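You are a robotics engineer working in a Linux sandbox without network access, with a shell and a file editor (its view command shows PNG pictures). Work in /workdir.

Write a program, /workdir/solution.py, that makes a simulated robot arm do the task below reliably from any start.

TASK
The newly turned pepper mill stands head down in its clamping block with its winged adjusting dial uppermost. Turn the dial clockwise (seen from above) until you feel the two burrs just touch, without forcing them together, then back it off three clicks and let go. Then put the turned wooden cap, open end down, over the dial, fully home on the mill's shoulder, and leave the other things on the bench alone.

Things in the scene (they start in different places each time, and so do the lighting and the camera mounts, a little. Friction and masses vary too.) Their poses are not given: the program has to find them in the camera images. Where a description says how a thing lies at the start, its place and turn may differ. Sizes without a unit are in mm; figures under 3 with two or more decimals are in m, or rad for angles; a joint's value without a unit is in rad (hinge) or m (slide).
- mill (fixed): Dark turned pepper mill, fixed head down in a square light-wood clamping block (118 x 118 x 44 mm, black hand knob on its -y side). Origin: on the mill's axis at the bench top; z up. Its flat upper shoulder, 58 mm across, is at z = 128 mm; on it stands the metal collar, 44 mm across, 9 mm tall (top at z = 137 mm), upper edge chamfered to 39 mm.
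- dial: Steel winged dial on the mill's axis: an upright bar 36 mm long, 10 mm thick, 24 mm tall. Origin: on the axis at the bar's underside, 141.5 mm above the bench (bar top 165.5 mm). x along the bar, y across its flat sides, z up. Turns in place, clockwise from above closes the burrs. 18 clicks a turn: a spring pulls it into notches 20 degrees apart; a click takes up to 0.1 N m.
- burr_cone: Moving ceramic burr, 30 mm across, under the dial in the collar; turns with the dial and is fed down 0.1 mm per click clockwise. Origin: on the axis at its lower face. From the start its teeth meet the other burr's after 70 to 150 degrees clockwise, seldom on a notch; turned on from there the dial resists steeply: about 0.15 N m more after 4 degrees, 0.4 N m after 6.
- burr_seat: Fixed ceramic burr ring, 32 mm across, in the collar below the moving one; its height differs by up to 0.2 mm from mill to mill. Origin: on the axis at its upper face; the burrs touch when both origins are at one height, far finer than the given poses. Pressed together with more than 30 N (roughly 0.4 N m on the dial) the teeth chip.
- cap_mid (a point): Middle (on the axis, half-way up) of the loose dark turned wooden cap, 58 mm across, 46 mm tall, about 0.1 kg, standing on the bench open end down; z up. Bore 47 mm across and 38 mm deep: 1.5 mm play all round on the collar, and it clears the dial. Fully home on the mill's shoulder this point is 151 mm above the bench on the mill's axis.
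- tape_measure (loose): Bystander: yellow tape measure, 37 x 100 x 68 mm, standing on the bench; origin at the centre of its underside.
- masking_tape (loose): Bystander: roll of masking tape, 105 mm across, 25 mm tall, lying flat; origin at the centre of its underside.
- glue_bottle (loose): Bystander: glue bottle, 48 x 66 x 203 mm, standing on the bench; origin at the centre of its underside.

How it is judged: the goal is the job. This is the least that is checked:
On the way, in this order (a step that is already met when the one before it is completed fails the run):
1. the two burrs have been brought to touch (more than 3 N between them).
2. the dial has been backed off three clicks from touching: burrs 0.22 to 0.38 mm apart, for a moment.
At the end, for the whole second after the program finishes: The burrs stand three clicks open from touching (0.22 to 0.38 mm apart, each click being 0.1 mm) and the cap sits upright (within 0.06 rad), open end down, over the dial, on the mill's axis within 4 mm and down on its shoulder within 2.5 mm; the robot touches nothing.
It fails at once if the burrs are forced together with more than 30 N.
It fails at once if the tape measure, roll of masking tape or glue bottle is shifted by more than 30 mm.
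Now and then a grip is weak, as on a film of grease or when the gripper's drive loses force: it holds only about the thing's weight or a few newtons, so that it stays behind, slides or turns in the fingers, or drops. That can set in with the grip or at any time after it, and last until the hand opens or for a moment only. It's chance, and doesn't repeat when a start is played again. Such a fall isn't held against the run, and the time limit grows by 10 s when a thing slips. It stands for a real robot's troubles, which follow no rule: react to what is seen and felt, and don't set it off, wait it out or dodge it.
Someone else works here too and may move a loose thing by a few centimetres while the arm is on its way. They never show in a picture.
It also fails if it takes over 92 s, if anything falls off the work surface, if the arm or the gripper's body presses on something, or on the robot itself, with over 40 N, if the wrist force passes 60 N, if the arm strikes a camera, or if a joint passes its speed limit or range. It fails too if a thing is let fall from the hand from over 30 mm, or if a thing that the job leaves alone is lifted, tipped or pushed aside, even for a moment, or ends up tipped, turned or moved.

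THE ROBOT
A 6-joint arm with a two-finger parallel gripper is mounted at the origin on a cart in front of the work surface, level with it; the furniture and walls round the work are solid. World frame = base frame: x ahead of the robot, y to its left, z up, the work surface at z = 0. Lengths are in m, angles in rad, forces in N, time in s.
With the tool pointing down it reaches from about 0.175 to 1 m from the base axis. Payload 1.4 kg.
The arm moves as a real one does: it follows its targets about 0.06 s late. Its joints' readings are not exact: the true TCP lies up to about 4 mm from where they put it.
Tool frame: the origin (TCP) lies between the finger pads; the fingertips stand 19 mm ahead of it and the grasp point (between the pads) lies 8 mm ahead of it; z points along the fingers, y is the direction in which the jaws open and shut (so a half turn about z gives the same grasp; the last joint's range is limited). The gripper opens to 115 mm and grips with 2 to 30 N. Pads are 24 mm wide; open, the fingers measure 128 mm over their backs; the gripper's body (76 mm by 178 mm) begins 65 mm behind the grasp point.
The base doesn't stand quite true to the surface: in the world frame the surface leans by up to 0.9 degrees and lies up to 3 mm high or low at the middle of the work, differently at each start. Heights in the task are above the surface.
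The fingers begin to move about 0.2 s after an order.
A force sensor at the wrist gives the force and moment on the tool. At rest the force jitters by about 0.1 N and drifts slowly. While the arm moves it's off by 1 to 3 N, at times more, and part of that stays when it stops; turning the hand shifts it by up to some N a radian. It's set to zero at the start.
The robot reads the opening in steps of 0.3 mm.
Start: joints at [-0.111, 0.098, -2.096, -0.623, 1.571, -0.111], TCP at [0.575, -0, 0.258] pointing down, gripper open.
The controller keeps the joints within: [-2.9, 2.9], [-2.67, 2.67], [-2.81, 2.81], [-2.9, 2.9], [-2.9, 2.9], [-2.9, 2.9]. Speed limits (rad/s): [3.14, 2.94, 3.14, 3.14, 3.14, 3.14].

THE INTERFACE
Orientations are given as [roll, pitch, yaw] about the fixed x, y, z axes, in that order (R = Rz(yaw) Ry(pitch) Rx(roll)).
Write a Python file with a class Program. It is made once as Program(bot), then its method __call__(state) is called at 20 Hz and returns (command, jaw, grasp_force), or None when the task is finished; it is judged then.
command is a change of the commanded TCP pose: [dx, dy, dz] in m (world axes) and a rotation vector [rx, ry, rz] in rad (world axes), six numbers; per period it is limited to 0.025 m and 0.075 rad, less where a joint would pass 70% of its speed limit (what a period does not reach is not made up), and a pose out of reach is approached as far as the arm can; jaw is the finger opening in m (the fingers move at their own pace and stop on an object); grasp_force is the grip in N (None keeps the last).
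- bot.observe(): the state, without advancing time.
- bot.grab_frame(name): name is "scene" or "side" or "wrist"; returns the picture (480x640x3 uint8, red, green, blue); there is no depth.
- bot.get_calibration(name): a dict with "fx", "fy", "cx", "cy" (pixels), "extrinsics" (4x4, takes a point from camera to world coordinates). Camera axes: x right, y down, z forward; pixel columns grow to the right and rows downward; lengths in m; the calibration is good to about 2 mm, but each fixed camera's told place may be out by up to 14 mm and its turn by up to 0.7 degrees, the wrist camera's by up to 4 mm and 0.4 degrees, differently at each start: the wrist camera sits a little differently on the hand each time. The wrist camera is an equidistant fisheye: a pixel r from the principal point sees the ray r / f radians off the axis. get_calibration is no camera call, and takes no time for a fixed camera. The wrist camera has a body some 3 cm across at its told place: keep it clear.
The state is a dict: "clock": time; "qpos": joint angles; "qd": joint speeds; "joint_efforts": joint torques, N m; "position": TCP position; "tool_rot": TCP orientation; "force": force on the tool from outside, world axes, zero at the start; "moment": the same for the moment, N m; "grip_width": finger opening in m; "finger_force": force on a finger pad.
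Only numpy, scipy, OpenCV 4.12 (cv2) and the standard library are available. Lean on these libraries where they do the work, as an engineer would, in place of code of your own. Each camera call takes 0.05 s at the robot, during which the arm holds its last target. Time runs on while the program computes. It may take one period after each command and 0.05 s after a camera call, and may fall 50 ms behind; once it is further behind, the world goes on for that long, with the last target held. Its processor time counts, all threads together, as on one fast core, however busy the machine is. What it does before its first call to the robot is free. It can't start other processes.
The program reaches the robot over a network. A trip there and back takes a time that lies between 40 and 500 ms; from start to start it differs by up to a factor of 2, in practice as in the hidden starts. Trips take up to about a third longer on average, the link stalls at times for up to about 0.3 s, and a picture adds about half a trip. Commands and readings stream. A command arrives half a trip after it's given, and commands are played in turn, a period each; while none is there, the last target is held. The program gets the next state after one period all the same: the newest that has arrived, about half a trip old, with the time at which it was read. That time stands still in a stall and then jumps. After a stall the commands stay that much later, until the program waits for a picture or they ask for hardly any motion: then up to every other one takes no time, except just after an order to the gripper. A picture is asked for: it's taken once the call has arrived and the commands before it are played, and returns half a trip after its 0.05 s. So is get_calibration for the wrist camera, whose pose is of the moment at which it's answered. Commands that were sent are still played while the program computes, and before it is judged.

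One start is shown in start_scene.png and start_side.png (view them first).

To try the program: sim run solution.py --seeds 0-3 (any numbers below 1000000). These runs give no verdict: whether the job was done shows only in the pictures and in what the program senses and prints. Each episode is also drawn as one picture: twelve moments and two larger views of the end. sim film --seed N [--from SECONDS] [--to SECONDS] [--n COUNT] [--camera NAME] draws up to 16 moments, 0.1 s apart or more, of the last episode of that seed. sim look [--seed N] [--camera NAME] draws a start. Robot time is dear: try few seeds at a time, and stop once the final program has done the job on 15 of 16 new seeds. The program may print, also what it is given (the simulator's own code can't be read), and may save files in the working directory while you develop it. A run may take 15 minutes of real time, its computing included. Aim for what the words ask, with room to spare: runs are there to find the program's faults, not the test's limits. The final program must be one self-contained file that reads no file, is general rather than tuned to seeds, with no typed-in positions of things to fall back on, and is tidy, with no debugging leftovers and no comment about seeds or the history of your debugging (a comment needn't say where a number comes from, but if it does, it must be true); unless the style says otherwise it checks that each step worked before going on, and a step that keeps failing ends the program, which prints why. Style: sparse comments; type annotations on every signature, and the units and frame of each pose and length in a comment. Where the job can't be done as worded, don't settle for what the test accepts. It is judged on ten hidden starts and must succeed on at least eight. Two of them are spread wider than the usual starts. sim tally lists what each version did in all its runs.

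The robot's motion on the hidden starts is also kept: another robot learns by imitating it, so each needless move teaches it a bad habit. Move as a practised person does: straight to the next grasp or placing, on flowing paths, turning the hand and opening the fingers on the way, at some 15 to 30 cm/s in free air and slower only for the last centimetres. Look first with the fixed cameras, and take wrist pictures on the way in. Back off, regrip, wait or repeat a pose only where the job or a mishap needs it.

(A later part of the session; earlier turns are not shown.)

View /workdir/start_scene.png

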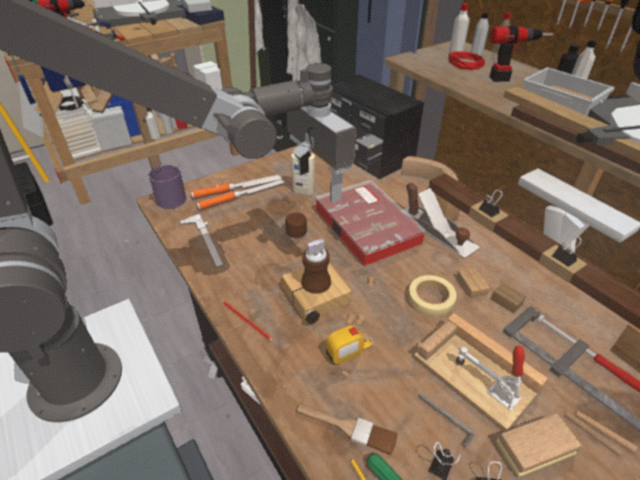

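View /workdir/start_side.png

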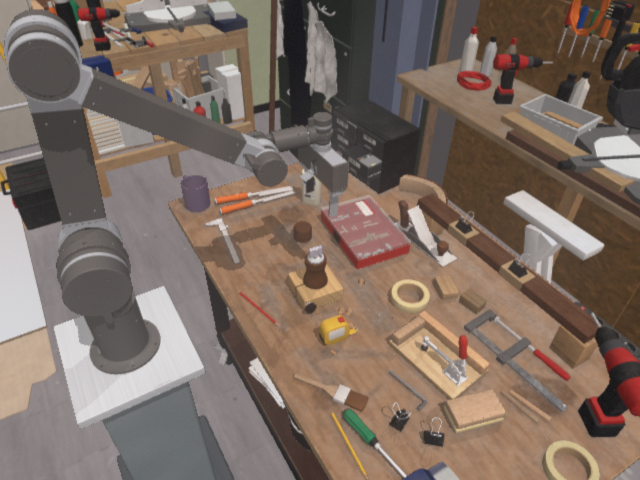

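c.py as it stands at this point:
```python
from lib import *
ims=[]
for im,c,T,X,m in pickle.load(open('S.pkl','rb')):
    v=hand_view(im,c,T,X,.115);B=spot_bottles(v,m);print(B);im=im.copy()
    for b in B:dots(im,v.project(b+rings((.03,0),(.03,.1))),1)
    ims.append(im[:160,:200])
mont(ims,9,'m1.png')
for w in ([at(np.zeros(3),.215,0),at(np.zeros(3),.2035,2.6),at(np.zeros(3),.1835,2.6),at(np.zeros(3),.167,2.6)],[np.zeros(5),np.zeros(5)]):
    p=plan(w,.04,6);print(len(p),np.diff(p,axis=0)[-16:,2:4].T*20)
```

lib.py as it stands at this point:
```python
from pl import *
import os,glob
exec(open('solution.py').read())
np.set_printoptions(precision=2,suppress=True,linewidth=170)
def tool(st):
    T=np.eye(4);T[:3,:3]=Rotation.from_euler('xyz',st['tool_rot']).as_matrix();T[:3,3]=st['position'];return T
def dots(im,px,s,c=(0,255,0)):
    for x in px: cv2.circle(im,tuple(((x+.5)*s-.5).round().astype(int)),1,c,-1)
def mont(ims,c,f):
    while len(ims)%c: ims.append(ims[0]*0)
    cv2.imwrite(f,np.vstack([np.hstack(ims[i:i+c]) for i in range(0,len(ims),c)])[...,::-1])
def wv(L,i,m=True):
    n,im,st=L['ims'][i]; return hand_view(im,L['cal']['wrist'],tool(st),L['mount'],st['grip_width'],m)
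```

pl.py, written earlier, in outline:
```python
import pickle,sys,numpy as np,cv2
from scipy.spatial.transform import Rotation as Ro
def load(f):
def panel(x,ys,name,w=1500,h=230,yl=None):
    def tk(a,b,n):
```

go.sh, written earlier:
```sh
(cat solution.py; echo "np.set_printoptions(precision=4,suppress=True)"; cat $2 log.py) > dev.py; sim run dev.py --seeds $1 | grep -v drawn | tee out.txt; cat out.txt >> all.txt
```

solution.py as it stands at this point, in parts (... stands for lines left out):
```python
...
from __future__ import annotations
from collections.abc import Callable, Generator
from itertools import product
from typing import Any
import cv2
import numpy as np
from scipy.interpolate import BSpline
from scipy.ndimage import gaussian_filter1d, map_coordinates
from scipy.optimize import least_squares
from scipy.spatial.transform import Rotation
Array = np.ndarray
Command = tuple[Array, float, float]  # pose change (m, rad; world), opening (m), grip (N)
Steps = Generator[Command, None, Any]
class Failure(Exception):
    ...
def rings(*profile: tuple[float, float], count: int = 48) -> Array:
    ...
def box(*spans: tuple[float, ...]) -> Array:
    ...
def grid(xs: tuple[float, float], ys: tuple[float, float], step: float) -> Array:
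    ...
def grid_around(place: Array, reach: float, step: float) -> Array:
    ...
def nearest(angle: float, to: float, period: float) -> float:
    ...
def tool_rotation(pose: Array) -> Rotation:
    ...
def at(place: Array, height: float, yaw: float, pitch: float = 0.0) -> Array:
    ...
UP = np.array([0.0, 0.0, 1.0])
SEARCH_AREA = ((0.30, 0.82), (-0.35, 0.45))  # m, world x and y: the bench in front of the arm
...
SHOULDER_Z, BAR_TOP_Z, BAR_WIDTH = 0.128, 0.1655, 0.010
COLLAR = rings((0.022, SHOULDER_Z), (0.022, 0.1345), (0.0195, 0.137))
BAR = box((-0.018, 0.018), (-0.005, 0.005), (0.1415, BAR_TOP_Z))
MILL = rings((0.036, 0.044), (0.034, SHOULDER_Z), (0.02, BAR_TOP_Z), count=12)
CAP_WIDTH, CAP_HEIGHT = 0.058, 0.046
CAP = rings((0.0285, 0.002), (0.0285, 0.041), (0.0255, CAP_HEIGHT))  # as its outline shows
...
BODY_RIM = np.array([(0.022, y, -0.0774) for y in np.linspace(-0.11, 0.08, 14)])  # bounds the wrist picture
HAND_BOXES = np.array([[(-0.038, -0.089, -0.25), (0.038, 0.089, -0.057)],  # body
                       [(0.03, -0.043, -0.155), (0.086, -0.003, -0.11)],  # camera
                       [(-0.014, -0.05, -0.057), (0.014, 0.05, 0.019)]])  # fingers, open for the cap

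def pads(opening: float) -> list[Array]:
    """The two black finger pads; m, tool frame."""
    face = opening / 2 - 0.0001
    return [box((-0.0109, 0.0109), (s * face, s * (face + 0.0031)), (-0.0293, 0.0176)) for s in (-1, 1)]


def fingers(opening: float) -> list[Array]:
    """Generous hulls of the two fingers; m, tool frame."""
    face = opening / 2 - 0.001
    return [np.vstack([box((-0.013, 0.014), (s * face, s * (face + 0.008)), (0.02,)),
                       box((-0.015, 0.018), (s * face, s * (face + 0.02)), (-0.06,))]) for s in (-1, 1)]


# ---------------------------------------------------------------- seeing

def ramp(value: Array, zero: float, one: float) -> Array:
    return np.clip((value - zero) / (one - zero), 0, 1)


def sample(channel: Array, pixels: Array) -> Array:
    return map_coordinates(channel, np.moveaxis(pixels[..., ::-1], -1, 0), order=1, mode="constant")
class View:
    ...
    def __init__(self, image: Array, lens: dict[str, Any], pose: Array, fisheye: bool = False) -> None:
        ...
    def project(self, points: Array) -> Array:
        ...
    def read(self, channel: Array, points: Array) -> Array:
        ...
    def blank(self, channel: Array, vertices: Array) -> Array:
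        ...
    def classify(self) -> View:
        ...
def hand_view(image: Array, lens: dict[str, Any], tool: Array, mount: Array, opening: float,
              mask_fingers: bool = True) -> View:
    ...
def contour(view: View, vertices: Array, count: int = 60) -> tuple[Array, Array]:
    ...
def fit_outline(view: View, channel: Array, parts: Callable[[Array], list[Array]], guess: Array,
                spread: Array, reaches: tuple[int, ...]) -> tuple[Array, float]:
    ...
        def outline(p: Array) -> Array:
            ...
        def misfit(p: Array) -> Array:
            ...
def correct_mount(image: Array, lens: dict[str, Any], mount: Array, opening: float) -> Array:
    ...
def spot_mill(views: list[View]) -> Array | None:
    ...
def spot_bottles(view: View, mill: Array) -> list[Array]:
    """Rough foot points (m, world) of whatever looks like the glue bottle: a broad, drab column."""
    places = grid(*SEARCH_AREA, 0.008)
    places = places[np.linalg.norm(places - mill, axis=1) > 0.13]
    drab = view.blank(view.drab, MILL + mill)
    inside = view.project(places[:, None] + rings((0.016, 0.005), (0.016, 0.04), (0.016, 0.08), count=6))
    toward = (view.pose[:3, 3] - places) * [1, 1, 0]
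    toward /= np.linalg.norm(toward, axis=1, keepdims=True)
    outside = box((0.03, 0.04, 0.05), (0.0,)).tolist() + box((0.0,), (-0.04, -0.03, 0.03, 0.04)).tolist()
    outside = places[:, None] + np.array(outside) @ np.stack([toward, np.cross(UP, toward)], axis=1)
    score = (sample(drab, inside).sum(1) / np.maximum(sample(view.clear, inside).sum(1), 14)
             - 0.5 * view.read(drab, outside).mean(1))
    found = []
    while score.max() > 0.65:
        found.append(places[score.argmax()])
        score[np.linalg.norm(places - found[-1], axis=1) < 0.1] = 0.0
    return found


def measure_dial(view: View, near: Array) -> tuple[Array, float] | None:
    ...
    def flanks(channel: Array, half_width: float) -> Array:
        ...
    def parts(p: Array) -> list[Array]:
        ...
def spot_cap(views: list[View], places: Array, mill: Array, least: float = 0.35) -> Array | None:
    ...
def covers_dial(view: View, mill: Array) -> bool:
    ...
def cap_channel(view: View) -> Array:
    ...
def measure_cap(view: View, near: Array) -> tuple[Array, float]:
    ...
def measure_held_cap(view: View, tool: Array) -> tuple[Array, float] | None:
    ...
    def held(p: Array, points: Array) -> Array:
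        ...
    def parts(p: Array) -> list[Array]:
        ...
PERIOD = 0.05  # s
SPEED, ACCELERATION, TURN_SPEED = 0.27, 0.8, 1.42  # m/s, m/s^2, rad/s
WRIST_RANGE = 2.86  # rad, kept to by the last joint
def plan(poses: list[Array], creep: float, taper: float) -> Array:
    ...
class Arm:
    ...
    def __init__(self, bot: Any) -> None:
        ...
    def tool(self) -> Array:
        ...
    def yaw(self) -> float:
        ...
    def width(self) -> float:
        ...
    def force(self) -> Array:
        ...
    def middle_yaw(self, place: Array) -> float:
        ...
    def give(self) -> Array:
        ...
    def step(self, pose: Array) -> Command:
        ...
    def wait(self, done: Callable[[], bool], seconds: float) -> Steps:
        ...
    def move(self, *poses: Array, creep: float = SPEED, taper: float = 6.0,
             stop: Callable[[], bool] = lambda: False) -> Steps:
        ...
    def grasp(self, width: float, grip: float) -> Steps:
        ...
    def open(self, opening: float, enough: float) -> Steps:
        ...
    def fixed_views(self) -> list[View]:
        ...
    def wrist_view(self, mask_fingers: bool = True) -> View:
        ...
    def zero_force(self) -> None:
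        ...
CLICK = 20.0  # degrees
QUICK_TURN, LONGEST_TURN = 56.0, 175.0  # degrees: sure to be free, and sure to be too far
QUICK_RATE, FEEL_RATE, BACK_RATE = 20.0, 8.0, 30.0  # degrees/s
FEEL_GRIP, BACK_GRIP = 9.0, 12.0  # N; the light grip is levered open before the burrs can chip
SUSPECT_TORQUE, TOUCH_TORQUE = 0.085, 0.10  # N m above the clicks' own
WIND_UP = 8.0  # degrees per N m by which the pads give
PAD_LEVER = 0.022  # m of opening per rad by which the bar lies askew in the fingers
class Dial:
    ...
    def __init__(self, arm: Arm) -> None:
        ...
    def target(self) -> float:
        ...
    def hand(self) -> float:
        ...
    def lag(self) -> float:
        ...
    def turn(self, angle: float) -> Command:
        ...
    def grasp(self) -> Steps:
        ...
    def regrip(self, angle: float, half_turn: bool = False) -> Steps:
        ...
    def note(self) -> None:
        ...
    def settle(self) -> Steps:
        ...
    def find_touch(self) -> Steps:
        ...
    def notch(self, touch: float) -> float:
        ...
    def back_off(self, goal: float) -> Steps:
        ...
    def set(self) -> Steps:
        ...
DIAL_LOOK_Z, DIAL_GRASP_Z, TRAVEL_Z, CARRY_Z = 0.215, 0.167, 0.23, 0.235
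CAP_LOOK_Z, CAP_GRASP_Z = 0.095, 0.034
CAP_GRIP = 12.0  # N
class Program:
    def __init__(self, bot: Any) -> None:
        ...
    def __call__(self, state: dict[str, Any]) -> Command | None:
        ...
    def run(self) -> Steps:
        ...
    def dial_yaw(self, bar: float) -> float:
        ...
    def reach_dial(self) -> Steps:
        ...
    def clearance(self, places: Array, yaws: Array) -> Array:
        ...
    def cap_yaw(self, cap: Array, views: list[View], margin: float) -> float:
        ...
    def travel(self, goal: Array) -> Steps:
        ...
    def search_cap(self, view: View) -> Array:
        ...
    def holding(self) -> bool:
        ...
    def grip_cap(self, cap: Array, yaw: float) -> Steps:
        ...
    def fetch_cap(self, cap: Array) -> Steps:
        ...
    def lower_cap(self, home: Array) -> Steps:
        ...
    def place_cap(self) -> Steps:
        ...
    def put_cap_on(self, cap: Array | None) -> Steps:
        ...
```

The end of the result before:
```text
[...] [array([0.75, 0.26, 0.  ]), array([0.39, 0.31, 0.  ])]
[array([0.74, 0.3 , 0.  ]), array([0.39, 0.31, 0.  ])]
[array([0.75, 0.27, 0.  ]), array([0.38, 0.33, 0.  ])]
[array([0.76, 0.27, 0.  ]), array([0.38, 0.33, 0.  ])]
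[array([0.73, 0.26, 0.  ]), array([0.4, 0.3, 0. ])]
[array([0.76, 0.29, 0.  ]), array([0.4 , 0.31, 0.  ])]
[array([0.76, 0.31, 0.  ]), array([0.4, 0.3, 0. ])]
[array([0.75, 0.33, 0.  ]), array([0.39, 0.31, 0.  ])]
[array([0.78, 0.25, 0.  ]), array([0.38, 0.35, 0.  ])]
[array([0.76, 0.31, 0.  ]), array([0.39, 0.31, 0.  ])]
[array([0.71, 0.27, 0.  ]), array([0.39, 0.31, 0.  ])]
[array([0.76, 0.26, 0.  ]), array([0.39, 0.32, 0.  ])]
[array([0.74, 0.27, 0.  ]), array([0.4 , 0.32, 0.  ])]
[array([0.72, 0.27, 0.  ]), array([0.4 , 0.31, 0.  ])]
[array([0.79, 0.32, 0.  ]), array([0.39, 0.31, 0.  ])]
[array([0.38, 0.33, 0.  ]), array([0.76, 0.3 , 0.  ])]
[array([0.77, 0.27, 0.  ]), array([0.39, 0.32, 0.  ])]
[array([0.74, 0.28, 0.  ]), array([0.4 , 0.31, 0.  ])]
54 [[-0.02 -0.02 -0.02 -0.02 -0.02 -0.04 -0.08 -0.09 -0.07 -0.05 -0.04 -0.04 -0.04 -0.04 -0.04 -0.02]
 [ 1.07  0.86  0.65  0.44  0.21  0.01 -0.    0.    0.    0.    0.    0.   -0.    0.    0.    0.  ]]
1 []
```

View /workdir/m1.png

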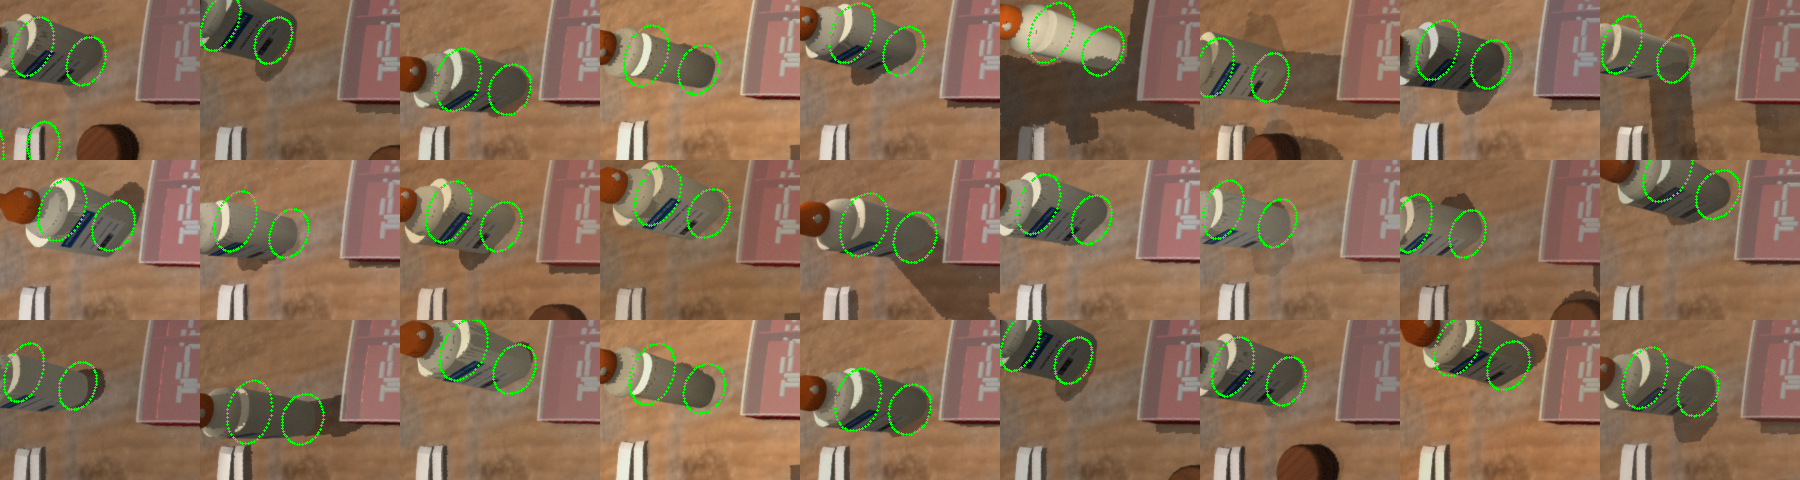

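```bash
cd /workdir; python - <<'E'
s=open('solution.py').read()
i=s.index("def fingers(");j=s.index("# ---------------------------------------------------------------- seeing")
s=s[:i]+'''def fingers(opening: float) -> list[Array]:
    """Generous hulls of the two fingers and their carriages; m, tool frame."""
    face = opening / 2 - 0.001
    finger = np.vstack([box((-0.013, 0.014), (face, face + 0.008), (0.02,)),
                        box((-0.015, 0.018), (face, face + 0.02), (-0.06,))])
    carriage = box((-0.015, 0.018), (face, face + 0.04), (-0.075, -0.058))
    return [part * [1, side, 1] for part in (finger, carriage) for side in (-1, 1)]


'''+s[j:]
s=s.replace("while score.max() > 0.65:","while score.max() > (0.8 if found else 0.6):")
open('solution.py','w').write(s)
E
python c.py | head -27; bash go.sh 22-23;  bash go.sh 30-35
```

```text
[array([0.76, 0.3 , 0.  ])]
[array([0.79, 0.32, 0.  ])]
[array([0.72, 0.27, 0.  ])]
[array([0.74, 0.28, 0.  ])]
[array([0.76, 0.27, 0.  ])]
[array([0.76, 0.27, 0.  ])]
[array([0.74, 0.32, 0.  ])]
[array([0.75, 0.29, 0.  ])]
[array([0.76, 0.31, 0.  ])]
[array([0.75, 0.26, 0.  ])]
[array([0.74, 0.3 , 0.  ])]
[array([0.75, 0.27, 0.  ])]
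[array([0.76, 0.27, 0.  ])]
[array([0.73, 0.26, 0.  ])]
[array([0.76, 0.29, 0.  ])]
[array([0.76, 0.31, 0.  ])]
[array([0.75, 0.33, 0.  ])]
[array([0.78, 0.25, 0.  ])]
[array([0.76, 0.31, 0.  ])]
[array([0.71, 0.27, 0.  ])]
[array([0.76, 0.26, 0.  ])]
[array([0.74, 0.27, 0.  ])]
[array([0.72, 0.27, 0.  ])]
[array([0.79, 0.32, 0.  ])]
[array([0.76, 0.3 , 0.  ])]
[array([0.77, 0.27, 0.  ])]
[array([0.74, 0.28, 0.  ])]
seed 22: ran (26.28 s, 0.17 s of it while the program computed)
  peaks (forces smoothed over 0.04 s; joint_speed as a share of its limit): {'wrist_N': 27.11, 'joint_speed': 0.21}
  printed:
    start [ 0.5093 -0.0315  0.    ] [0.588 0.289 0.   ] [array([0.708, 0.274, 0.   ])]
    first (array([ 0.5279, -0.0234, -0.0016]), 0.17115411021767182)
    closer (array([ 0.5287, -0.0233,  0.0004]), 0.1419612345907196)
    stop at 105.1 lag 2.7 extra 0.127 torque 0.298
    burrs touch at 96.7 degrees; backing off 57.7 to the notch at 39.0
    yaw -30.866220403485176 25.133779596514827 0.026267227199853756 0.02706676
    cap [ 0.5961  0.2872 -0.0022] 0.8666666666666667
    yaw 25.133779596514827 25.133779596514827 0.019739166478741757 0.04322934
    held [-1.0507 13.821   1.3802] 0.8666666666666667 (0, 0.011000000000000003, 0)
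    lowered [-0.3037  0.222   0.4954] [-9.6351  1.4752  8.2649] 12
    home? [-1.8816 -0.0887 -2.6181] 0.75 True
    done: dial set and cap home
    /workdir/data/run_218151542.pkl
seed 23: ran (31.22 s, 0.12 s of it while the program computed)
  peaks (forces smoothed over 0.04 s; joint_speed as a share of its limit): {'wrist_N': 23.8, 'joint_speed': 0.34}; upsets: ['cap was moved 27 mm at 21.3 s']
  printed:
    start [ 0.5216 -0.061   0.    ] [0.633 0.298 0.   ] [array([0.74 , 0.322, 0.   ])]
    first (array([ 0.536 , -0.0556,  0.0037]), -0.10236984071730161)
    closer (array([ 0.5367, -0.0563,  0.0043]), -0.05882643479528817)
    stop at 139.6 lag 0.9 extra 0.119 torque 0.192
    burrs touch at 133.6 degrees; backing off 55.1 to the notch at 78.5
    yaw -81.87050643757154 -137.87050643757155 0.0194538811079768 0.019577572
    cap [0.6595 0.3201 0.0005] 0.9166666666666666
    yaw -137.87050643757155 -129.87050643757152 -0.022894114781581862 0.06381515
    held [0.9606 9.1752 1.7538] 0.85 (0, 0.011000000000000003, 0)
    lowered [0.0859 0.6315 0.9557] [-10.9426   5.1164  10.0941] 15
    home? [-1.0243  2.2936 -1.3286] 0.75 True
    done: dial set and cap home
    /workdir/data/run_218151584.pkl
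2 run
seed 30: ran (25.49 s, 0.12 s of it while the program computed)
  peaks (forces smoothed over 0.04 s; joint_speed as a share of its limit): {'wrist_N': 16.84, 'joint_speed': 0.39}
  printed:
    start [ 0.4804 -0.0373  0.    ] [0.471 0.235 0.   ] [array([0.764, 0.314, 0.   ])]
    first (array([ 0.4815, -0.0275, -0.0043]), 0.7800919103315207)
    closer (array([ 0.4817, -0.0274, -0.0012]), 0.7622271514429391)
    stop at 116.0 lag 0.0 extra 0.164 torque 0.178
    burrs touch at 110.6 degrees; backing off 52.6 to the notch at 58.0
    yaw -14.327601192040545 -14.327601192040545 0.13380948902870504 0.0028362274
    cap [0.4716 0.2472 0.0007] 0.9666666666666667
    yaw -14.327601192040545 -14.327601192040545 0.14603780034369826 0.004450412
    held [-2.5613 13.447   0.606 ] 0.8833333333333333 (0, 0.011000000000000003, 0)
    lowered [ 0.3885 -0.0331  1.6999] [-1.487   0.3784  5.7223] 0
    home? [0.5738 0.2101 0.7645] 0.7333333333333333 True
    done: dial set and cap home
    /workdir/data/run_218191720.pkl
seed 31: ran (24.65 s, 0.18 s of it while the program computed)
  peaks (forces smoothed over 0.04 s; joint_speed as a share of its limit): {'wrist_N': 22.94, 'joint_speed': 0.4}; upsets: ['cap was moved 18 mm at 16.1 s']
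  printed:
    start [ 0.4936 -0.1826  0.    ] [0.552 0.118 0.   ] [array([0.708, 0.274, 0.   ])]
    first None
    closer (array([ 0.51  , -0.1737,  0.0006]), -0.3949937986432265)
    stop at 95.2 lag 0.9 extra 0.209 torque 0.246
    burrs touch at 87.9 degrees; backing off 69.4 to the notch at 18.5
    yaw -41.13148859609719 -41.13148859609719 0.09311464093818936 7.0684786e-05
    cap [0.5545 0.1369 0.0008] 0.9166666666666666
    yaw -41.13148859609719 -41.13148859609719 0.07728620284754956 0.024256624
    held [-0.3098 12.5354  1.3753] 0.7166666666666667 (0, 0.011000000000000003, 0)
    lowered [0.5034 0.465  1.1759] [-4.6647  3.3023  3.6616] 0
    home? [-2.1778  1.2701 -1.6643] 0.7333333333333333 True
    done: dial set and cap home
    /workdir/data/run_218191724.pkl
seed 32: ran (28.53 s, 0.12 s of it while the program computed)
  peaks (forces smoothed over 0.04 s; joint_speed as a share of its limit): {'wrist_N': 24.04, 'joint_speed': 0.28}
  printed:
    start [ 0.5078 -0.1088  0.    ] [0.453 0.244 0.   ] [array([0.764, 0.282, 0.   ])]
    first None
    closer (array([ 0.5161, -0.1109,  0.0025]), -0.21340700004337823)
    stop at 127.1 lag 0.9 extra 0.142 torque 0.229
    burrs touch at 120.7 degrees; backing off 63.2 to the notch at 57.5
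    yaw -69.72732042103375 -69.72732042103375 0.18057960978988366 0.0066565415
    cap [0.4527 0.239  0.0019] 0.9
    yaw -69.72732042103375 -69.72732042103375 0.1819057474849751 0.0030682015
    held [ 1.1506 10.0637  2.3714] 0.7833333333333333 (0, 0.011000000000000003, 0)
    lowered [0.2489 0.278  1.1175] [-8.6663  5.6425 12.7863] 0
    home? [-1.0146  1.6704 -1.017 ] 0.75 True
    done: dial set and cap home
    /workdir/data/run_218191740.pkl
seed 33: ran (24.14 s, 0.13 s of it while the program computed)
  peaks (forces smoothed over 0.04 s; joint_speed as a share of its limit): {'wrist_N': 27.5, 'joint_speed': 0.44}; upsets: ['cap was moved 18 mm at 3.6 s']
  printed:
    start [ 0.4625 -0.0053  0.    ] [0.462 0.154 0.   ] [array([0.772, 0.282, 0.   ])]
    first (array([0.47  , 0.0091, 0.0002]), 0.7708559902084107)
    closer (array([0.4697, 0.0087, 0.0008]), -0.26005649433673594)
    stop at 98.2 lag 0.0 extra 0.152 torque 0.176
    burrs touch at 93.1 degrees; backing off 53.8 to the notch at 39.2
    yaw -54.15013956046277 -54.15013956046277 0.051305556535572755 0.016665347
    cap [ 0.4862  0.1728 -0.    ] 0.8333333333333334
    yaw -54.15013956046277 -54.15013956046277 0.05481704921816327 0.0012264769
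    held [-0.5545 10.1964  2.5343] 0.7636363636363637 (0, 0.011000000000000003, 0)
    lowered [ 0.91   -0.1372  1.6128] [-2.4732  0.1745  5.2997] 0
    home? [-0.2473  0.3013 -0.6535] 0.75 True
    done: dial set and cap home
    /workdir/data/run_218191863.pkl
seed 34: ran (28.73 s, 0.12 s of it while the program computed)
  peaks (forces smoothed over 0.04 s; joint_speed as a share of its limit): {'wrist_N': 26.56, 'joint_speed': 0.34}
  printed:
    start [0.5123 0.0014 0.    ] [0.597 0.28  0.   ] [array([0.796, 0.25 , 0.   ])]
    first (array([ 0.5198,  0.01  , -0.0025]), 0.4880528063673902)
    closer (array([ 0.5202,  0.0106, -0.0013]), 0.4951097770144605)
    stop at 129.1 lag 1.8 extra 0.158 torque 0.267
    burrs touch at 121.4 degrees; backing off 61.7 to the notch at 59.8
    yaw -31.38229938140811 -31.38229938140811 0.06749235581650184 0.013933935
    cap [ 0.6002  0.285  -0.0008] 0.8666666666666667
    yaw -31.38229938140811 -31.38229938140811 0.06555690575671297 0.008244354
    held [-0.9499 10.3573  1.8381] 0.8166666666666667 (0, 0.011000000000000003, 0)
    lowered [ 1.0802 -0.5075  3.9736] [-16.3099  -0.9881  20.1798] 3
    home? [-1.2017  0.0044 -1.7976] 0.7333333333333333 True
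    done: dial set and cap home
    /workdir/data/run_218224552.pkl
seed 35: ran (24.3 s, 0.51 s of it while the program computed)
  peaks (forces smoothed over 0.04 s; joint_speed as a share of its limit): {'wrist_N': 19.56, 'joint_speed': 0.31}
  printed:
    start [ 0.5228 -0.057   0.    ] [ 0.543 -0.026  0.   ] [array([0.732, 0.282, 0.   ])]
    first (array([ 0.5376, -0.0334, -0.0001]), 0.0424829185188744)
    closer (array([ 0.5389, -0.0339,  0.0021]), -0.044999481443903075)
    stop at 82.7 lag 1.8 extra 0.115 torque 0.277
    burrs touch at 75.5 degrees; backing off 59.5 to the notch at 16.0
    yaw -18.578280367012905 -42.57828036701291 -0.033 0.42200568
    home? [-1.4742  0.8231 -0.9903] 0.17142857142857143 False
    the cap is not on the mill; looking for it
    yaw -42.57828036701291 -42.57828036701291 -0.033 0.43358794
    home? [-0.7701  0.5129 -0.8521] 0.13636363636363635 False
    the cap is not on the mill; looking for it
    yaw -42.57828036701291 -42.57828036701291 -0.033 0.43358794
    home? [-1.0855  0.5227 -1.0265] 0.18181818181818182 False
    the cap is not on the mill; looking for it
    yaw -42.57828036701291 -42.57828036701291 -0.033 0.43358794
    home? [-0.6737  0.4331 -0.6234] 0.15555555555555556 False
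    the cap is not on the mill; looking for it
    yaw -42.57828036701291 -42.57828036701291 -0.033 0.43358794
    home? [-0.8159  0.5041 -0.7603] 0.11363636363636363 False
    the cap is not on the mill; looking for it
    giving up: the cap could not be put on
    /workdir/data/run_218228094.pkl
6 run
```

```bash
cd /workdir; cat > c.py <<'E'
from lib import *
ims=[]
for f,I in (('218228094',(0,2,3)),('218191863',(2,3,5)),('218151584',(2,4,6))):
    L,o=load(f'data/run_{f}.pkl');print(len(L['ims']))
    ims+=[L['ims'][i][1] for i in I]
mont(ims,3,'m1.png')
E
python c.py; sim film --seed 23 --from 21.5 --to 26 --n 12 --camera side
```

View /workdir/m1.png

```text
24
7
7
picture: /workdir/pics/part_0_23.png
```

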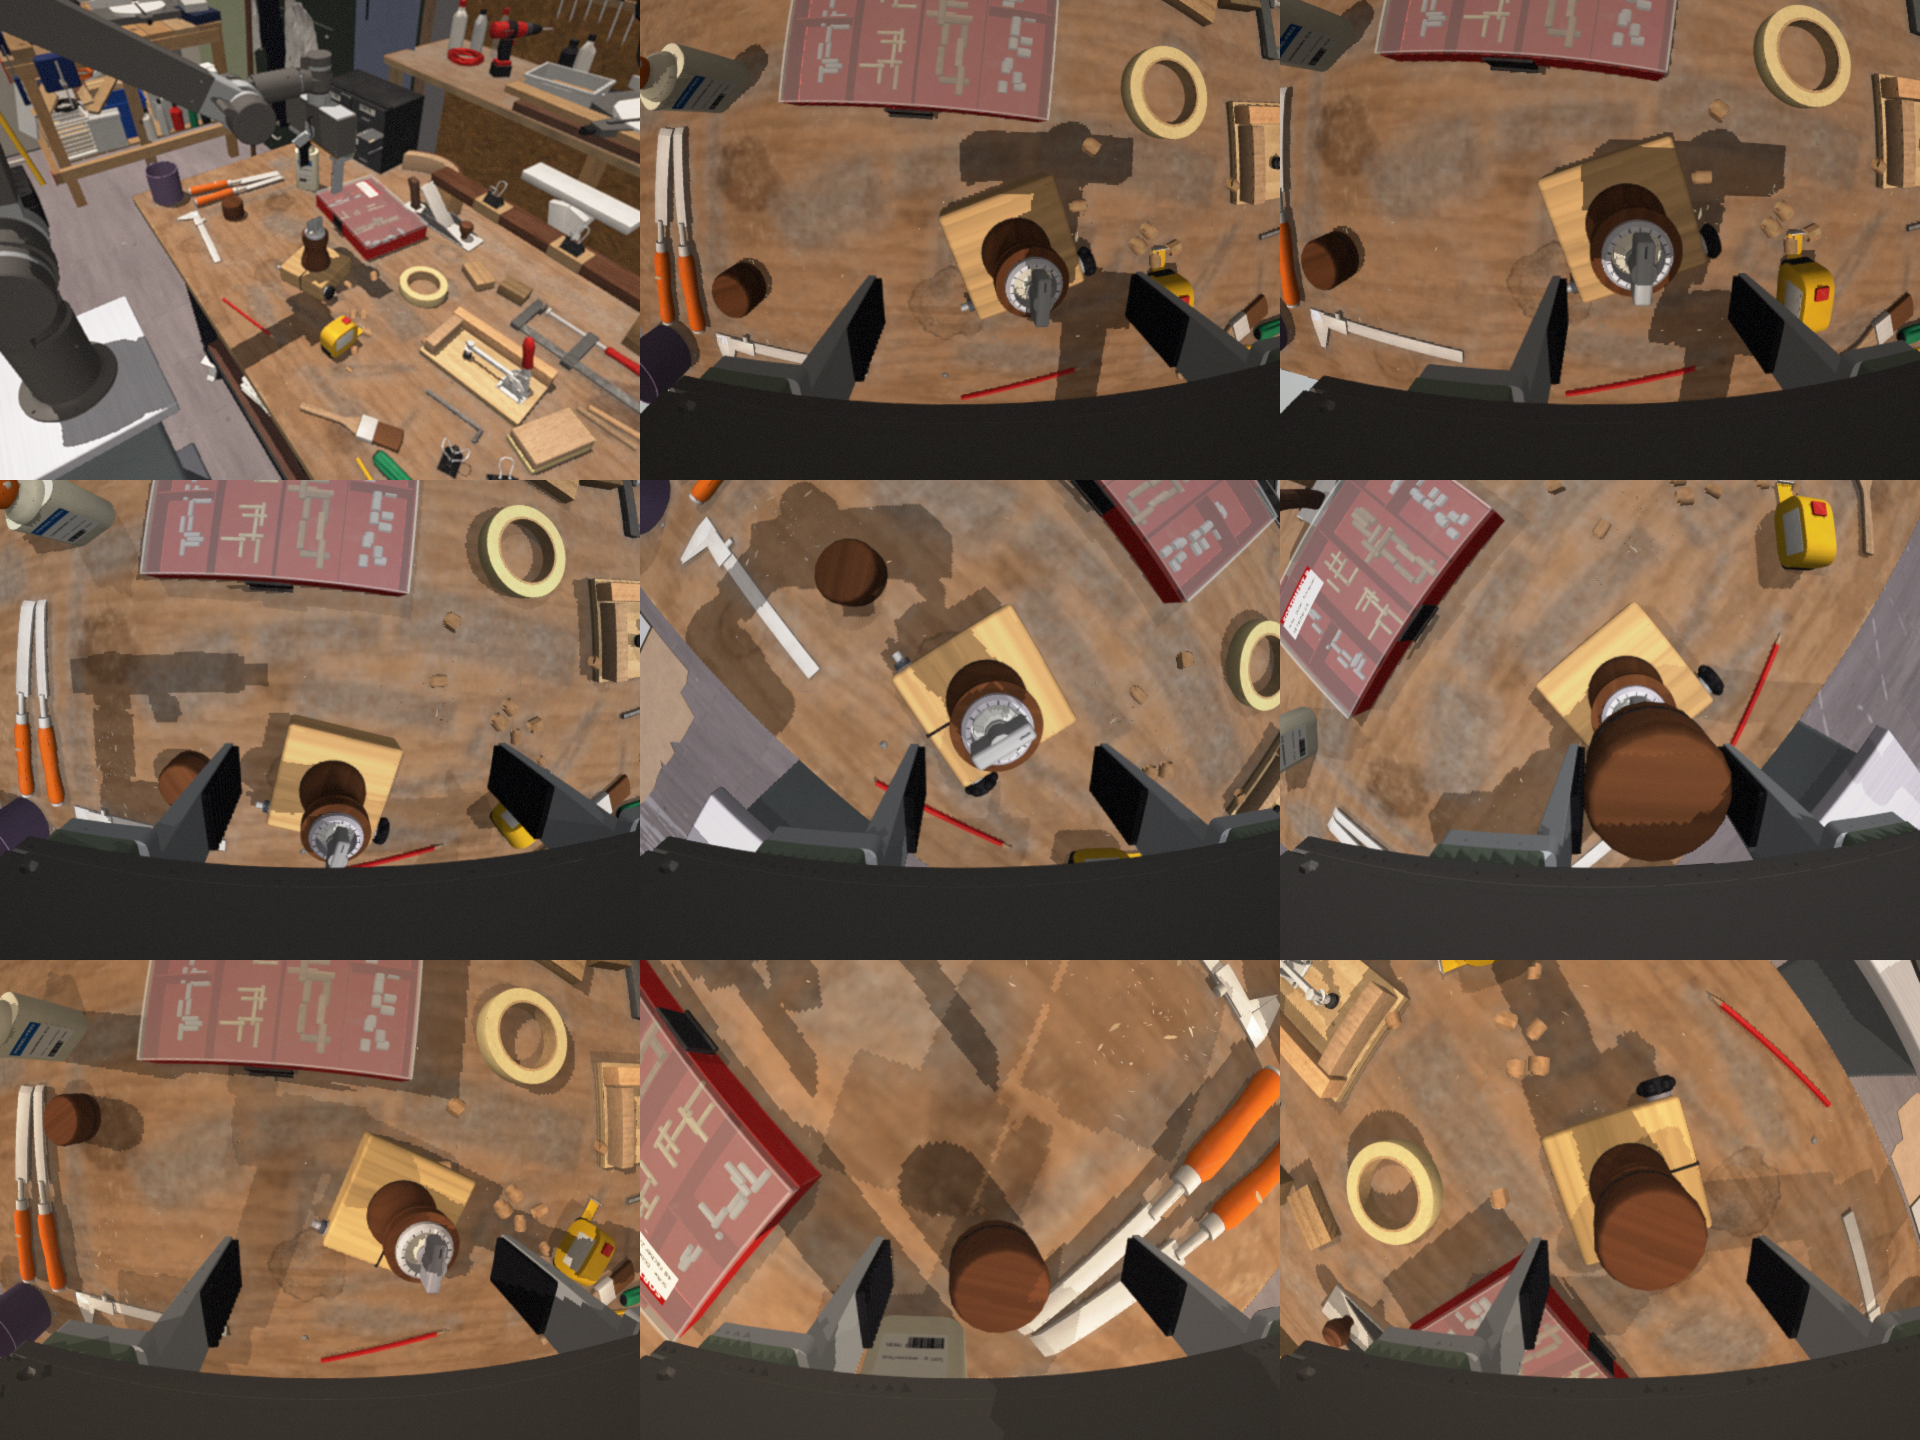

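View /workdir/pics/part_0_23.png

```bash
cd /workdir; python -c "
from pl import *
cv2.imwrite('m2.png',np.hstack([full('data/run_%s.pkl'%x)[:1150] for x in (218151584,218224552)]))"
```

View /workdir/m2.png

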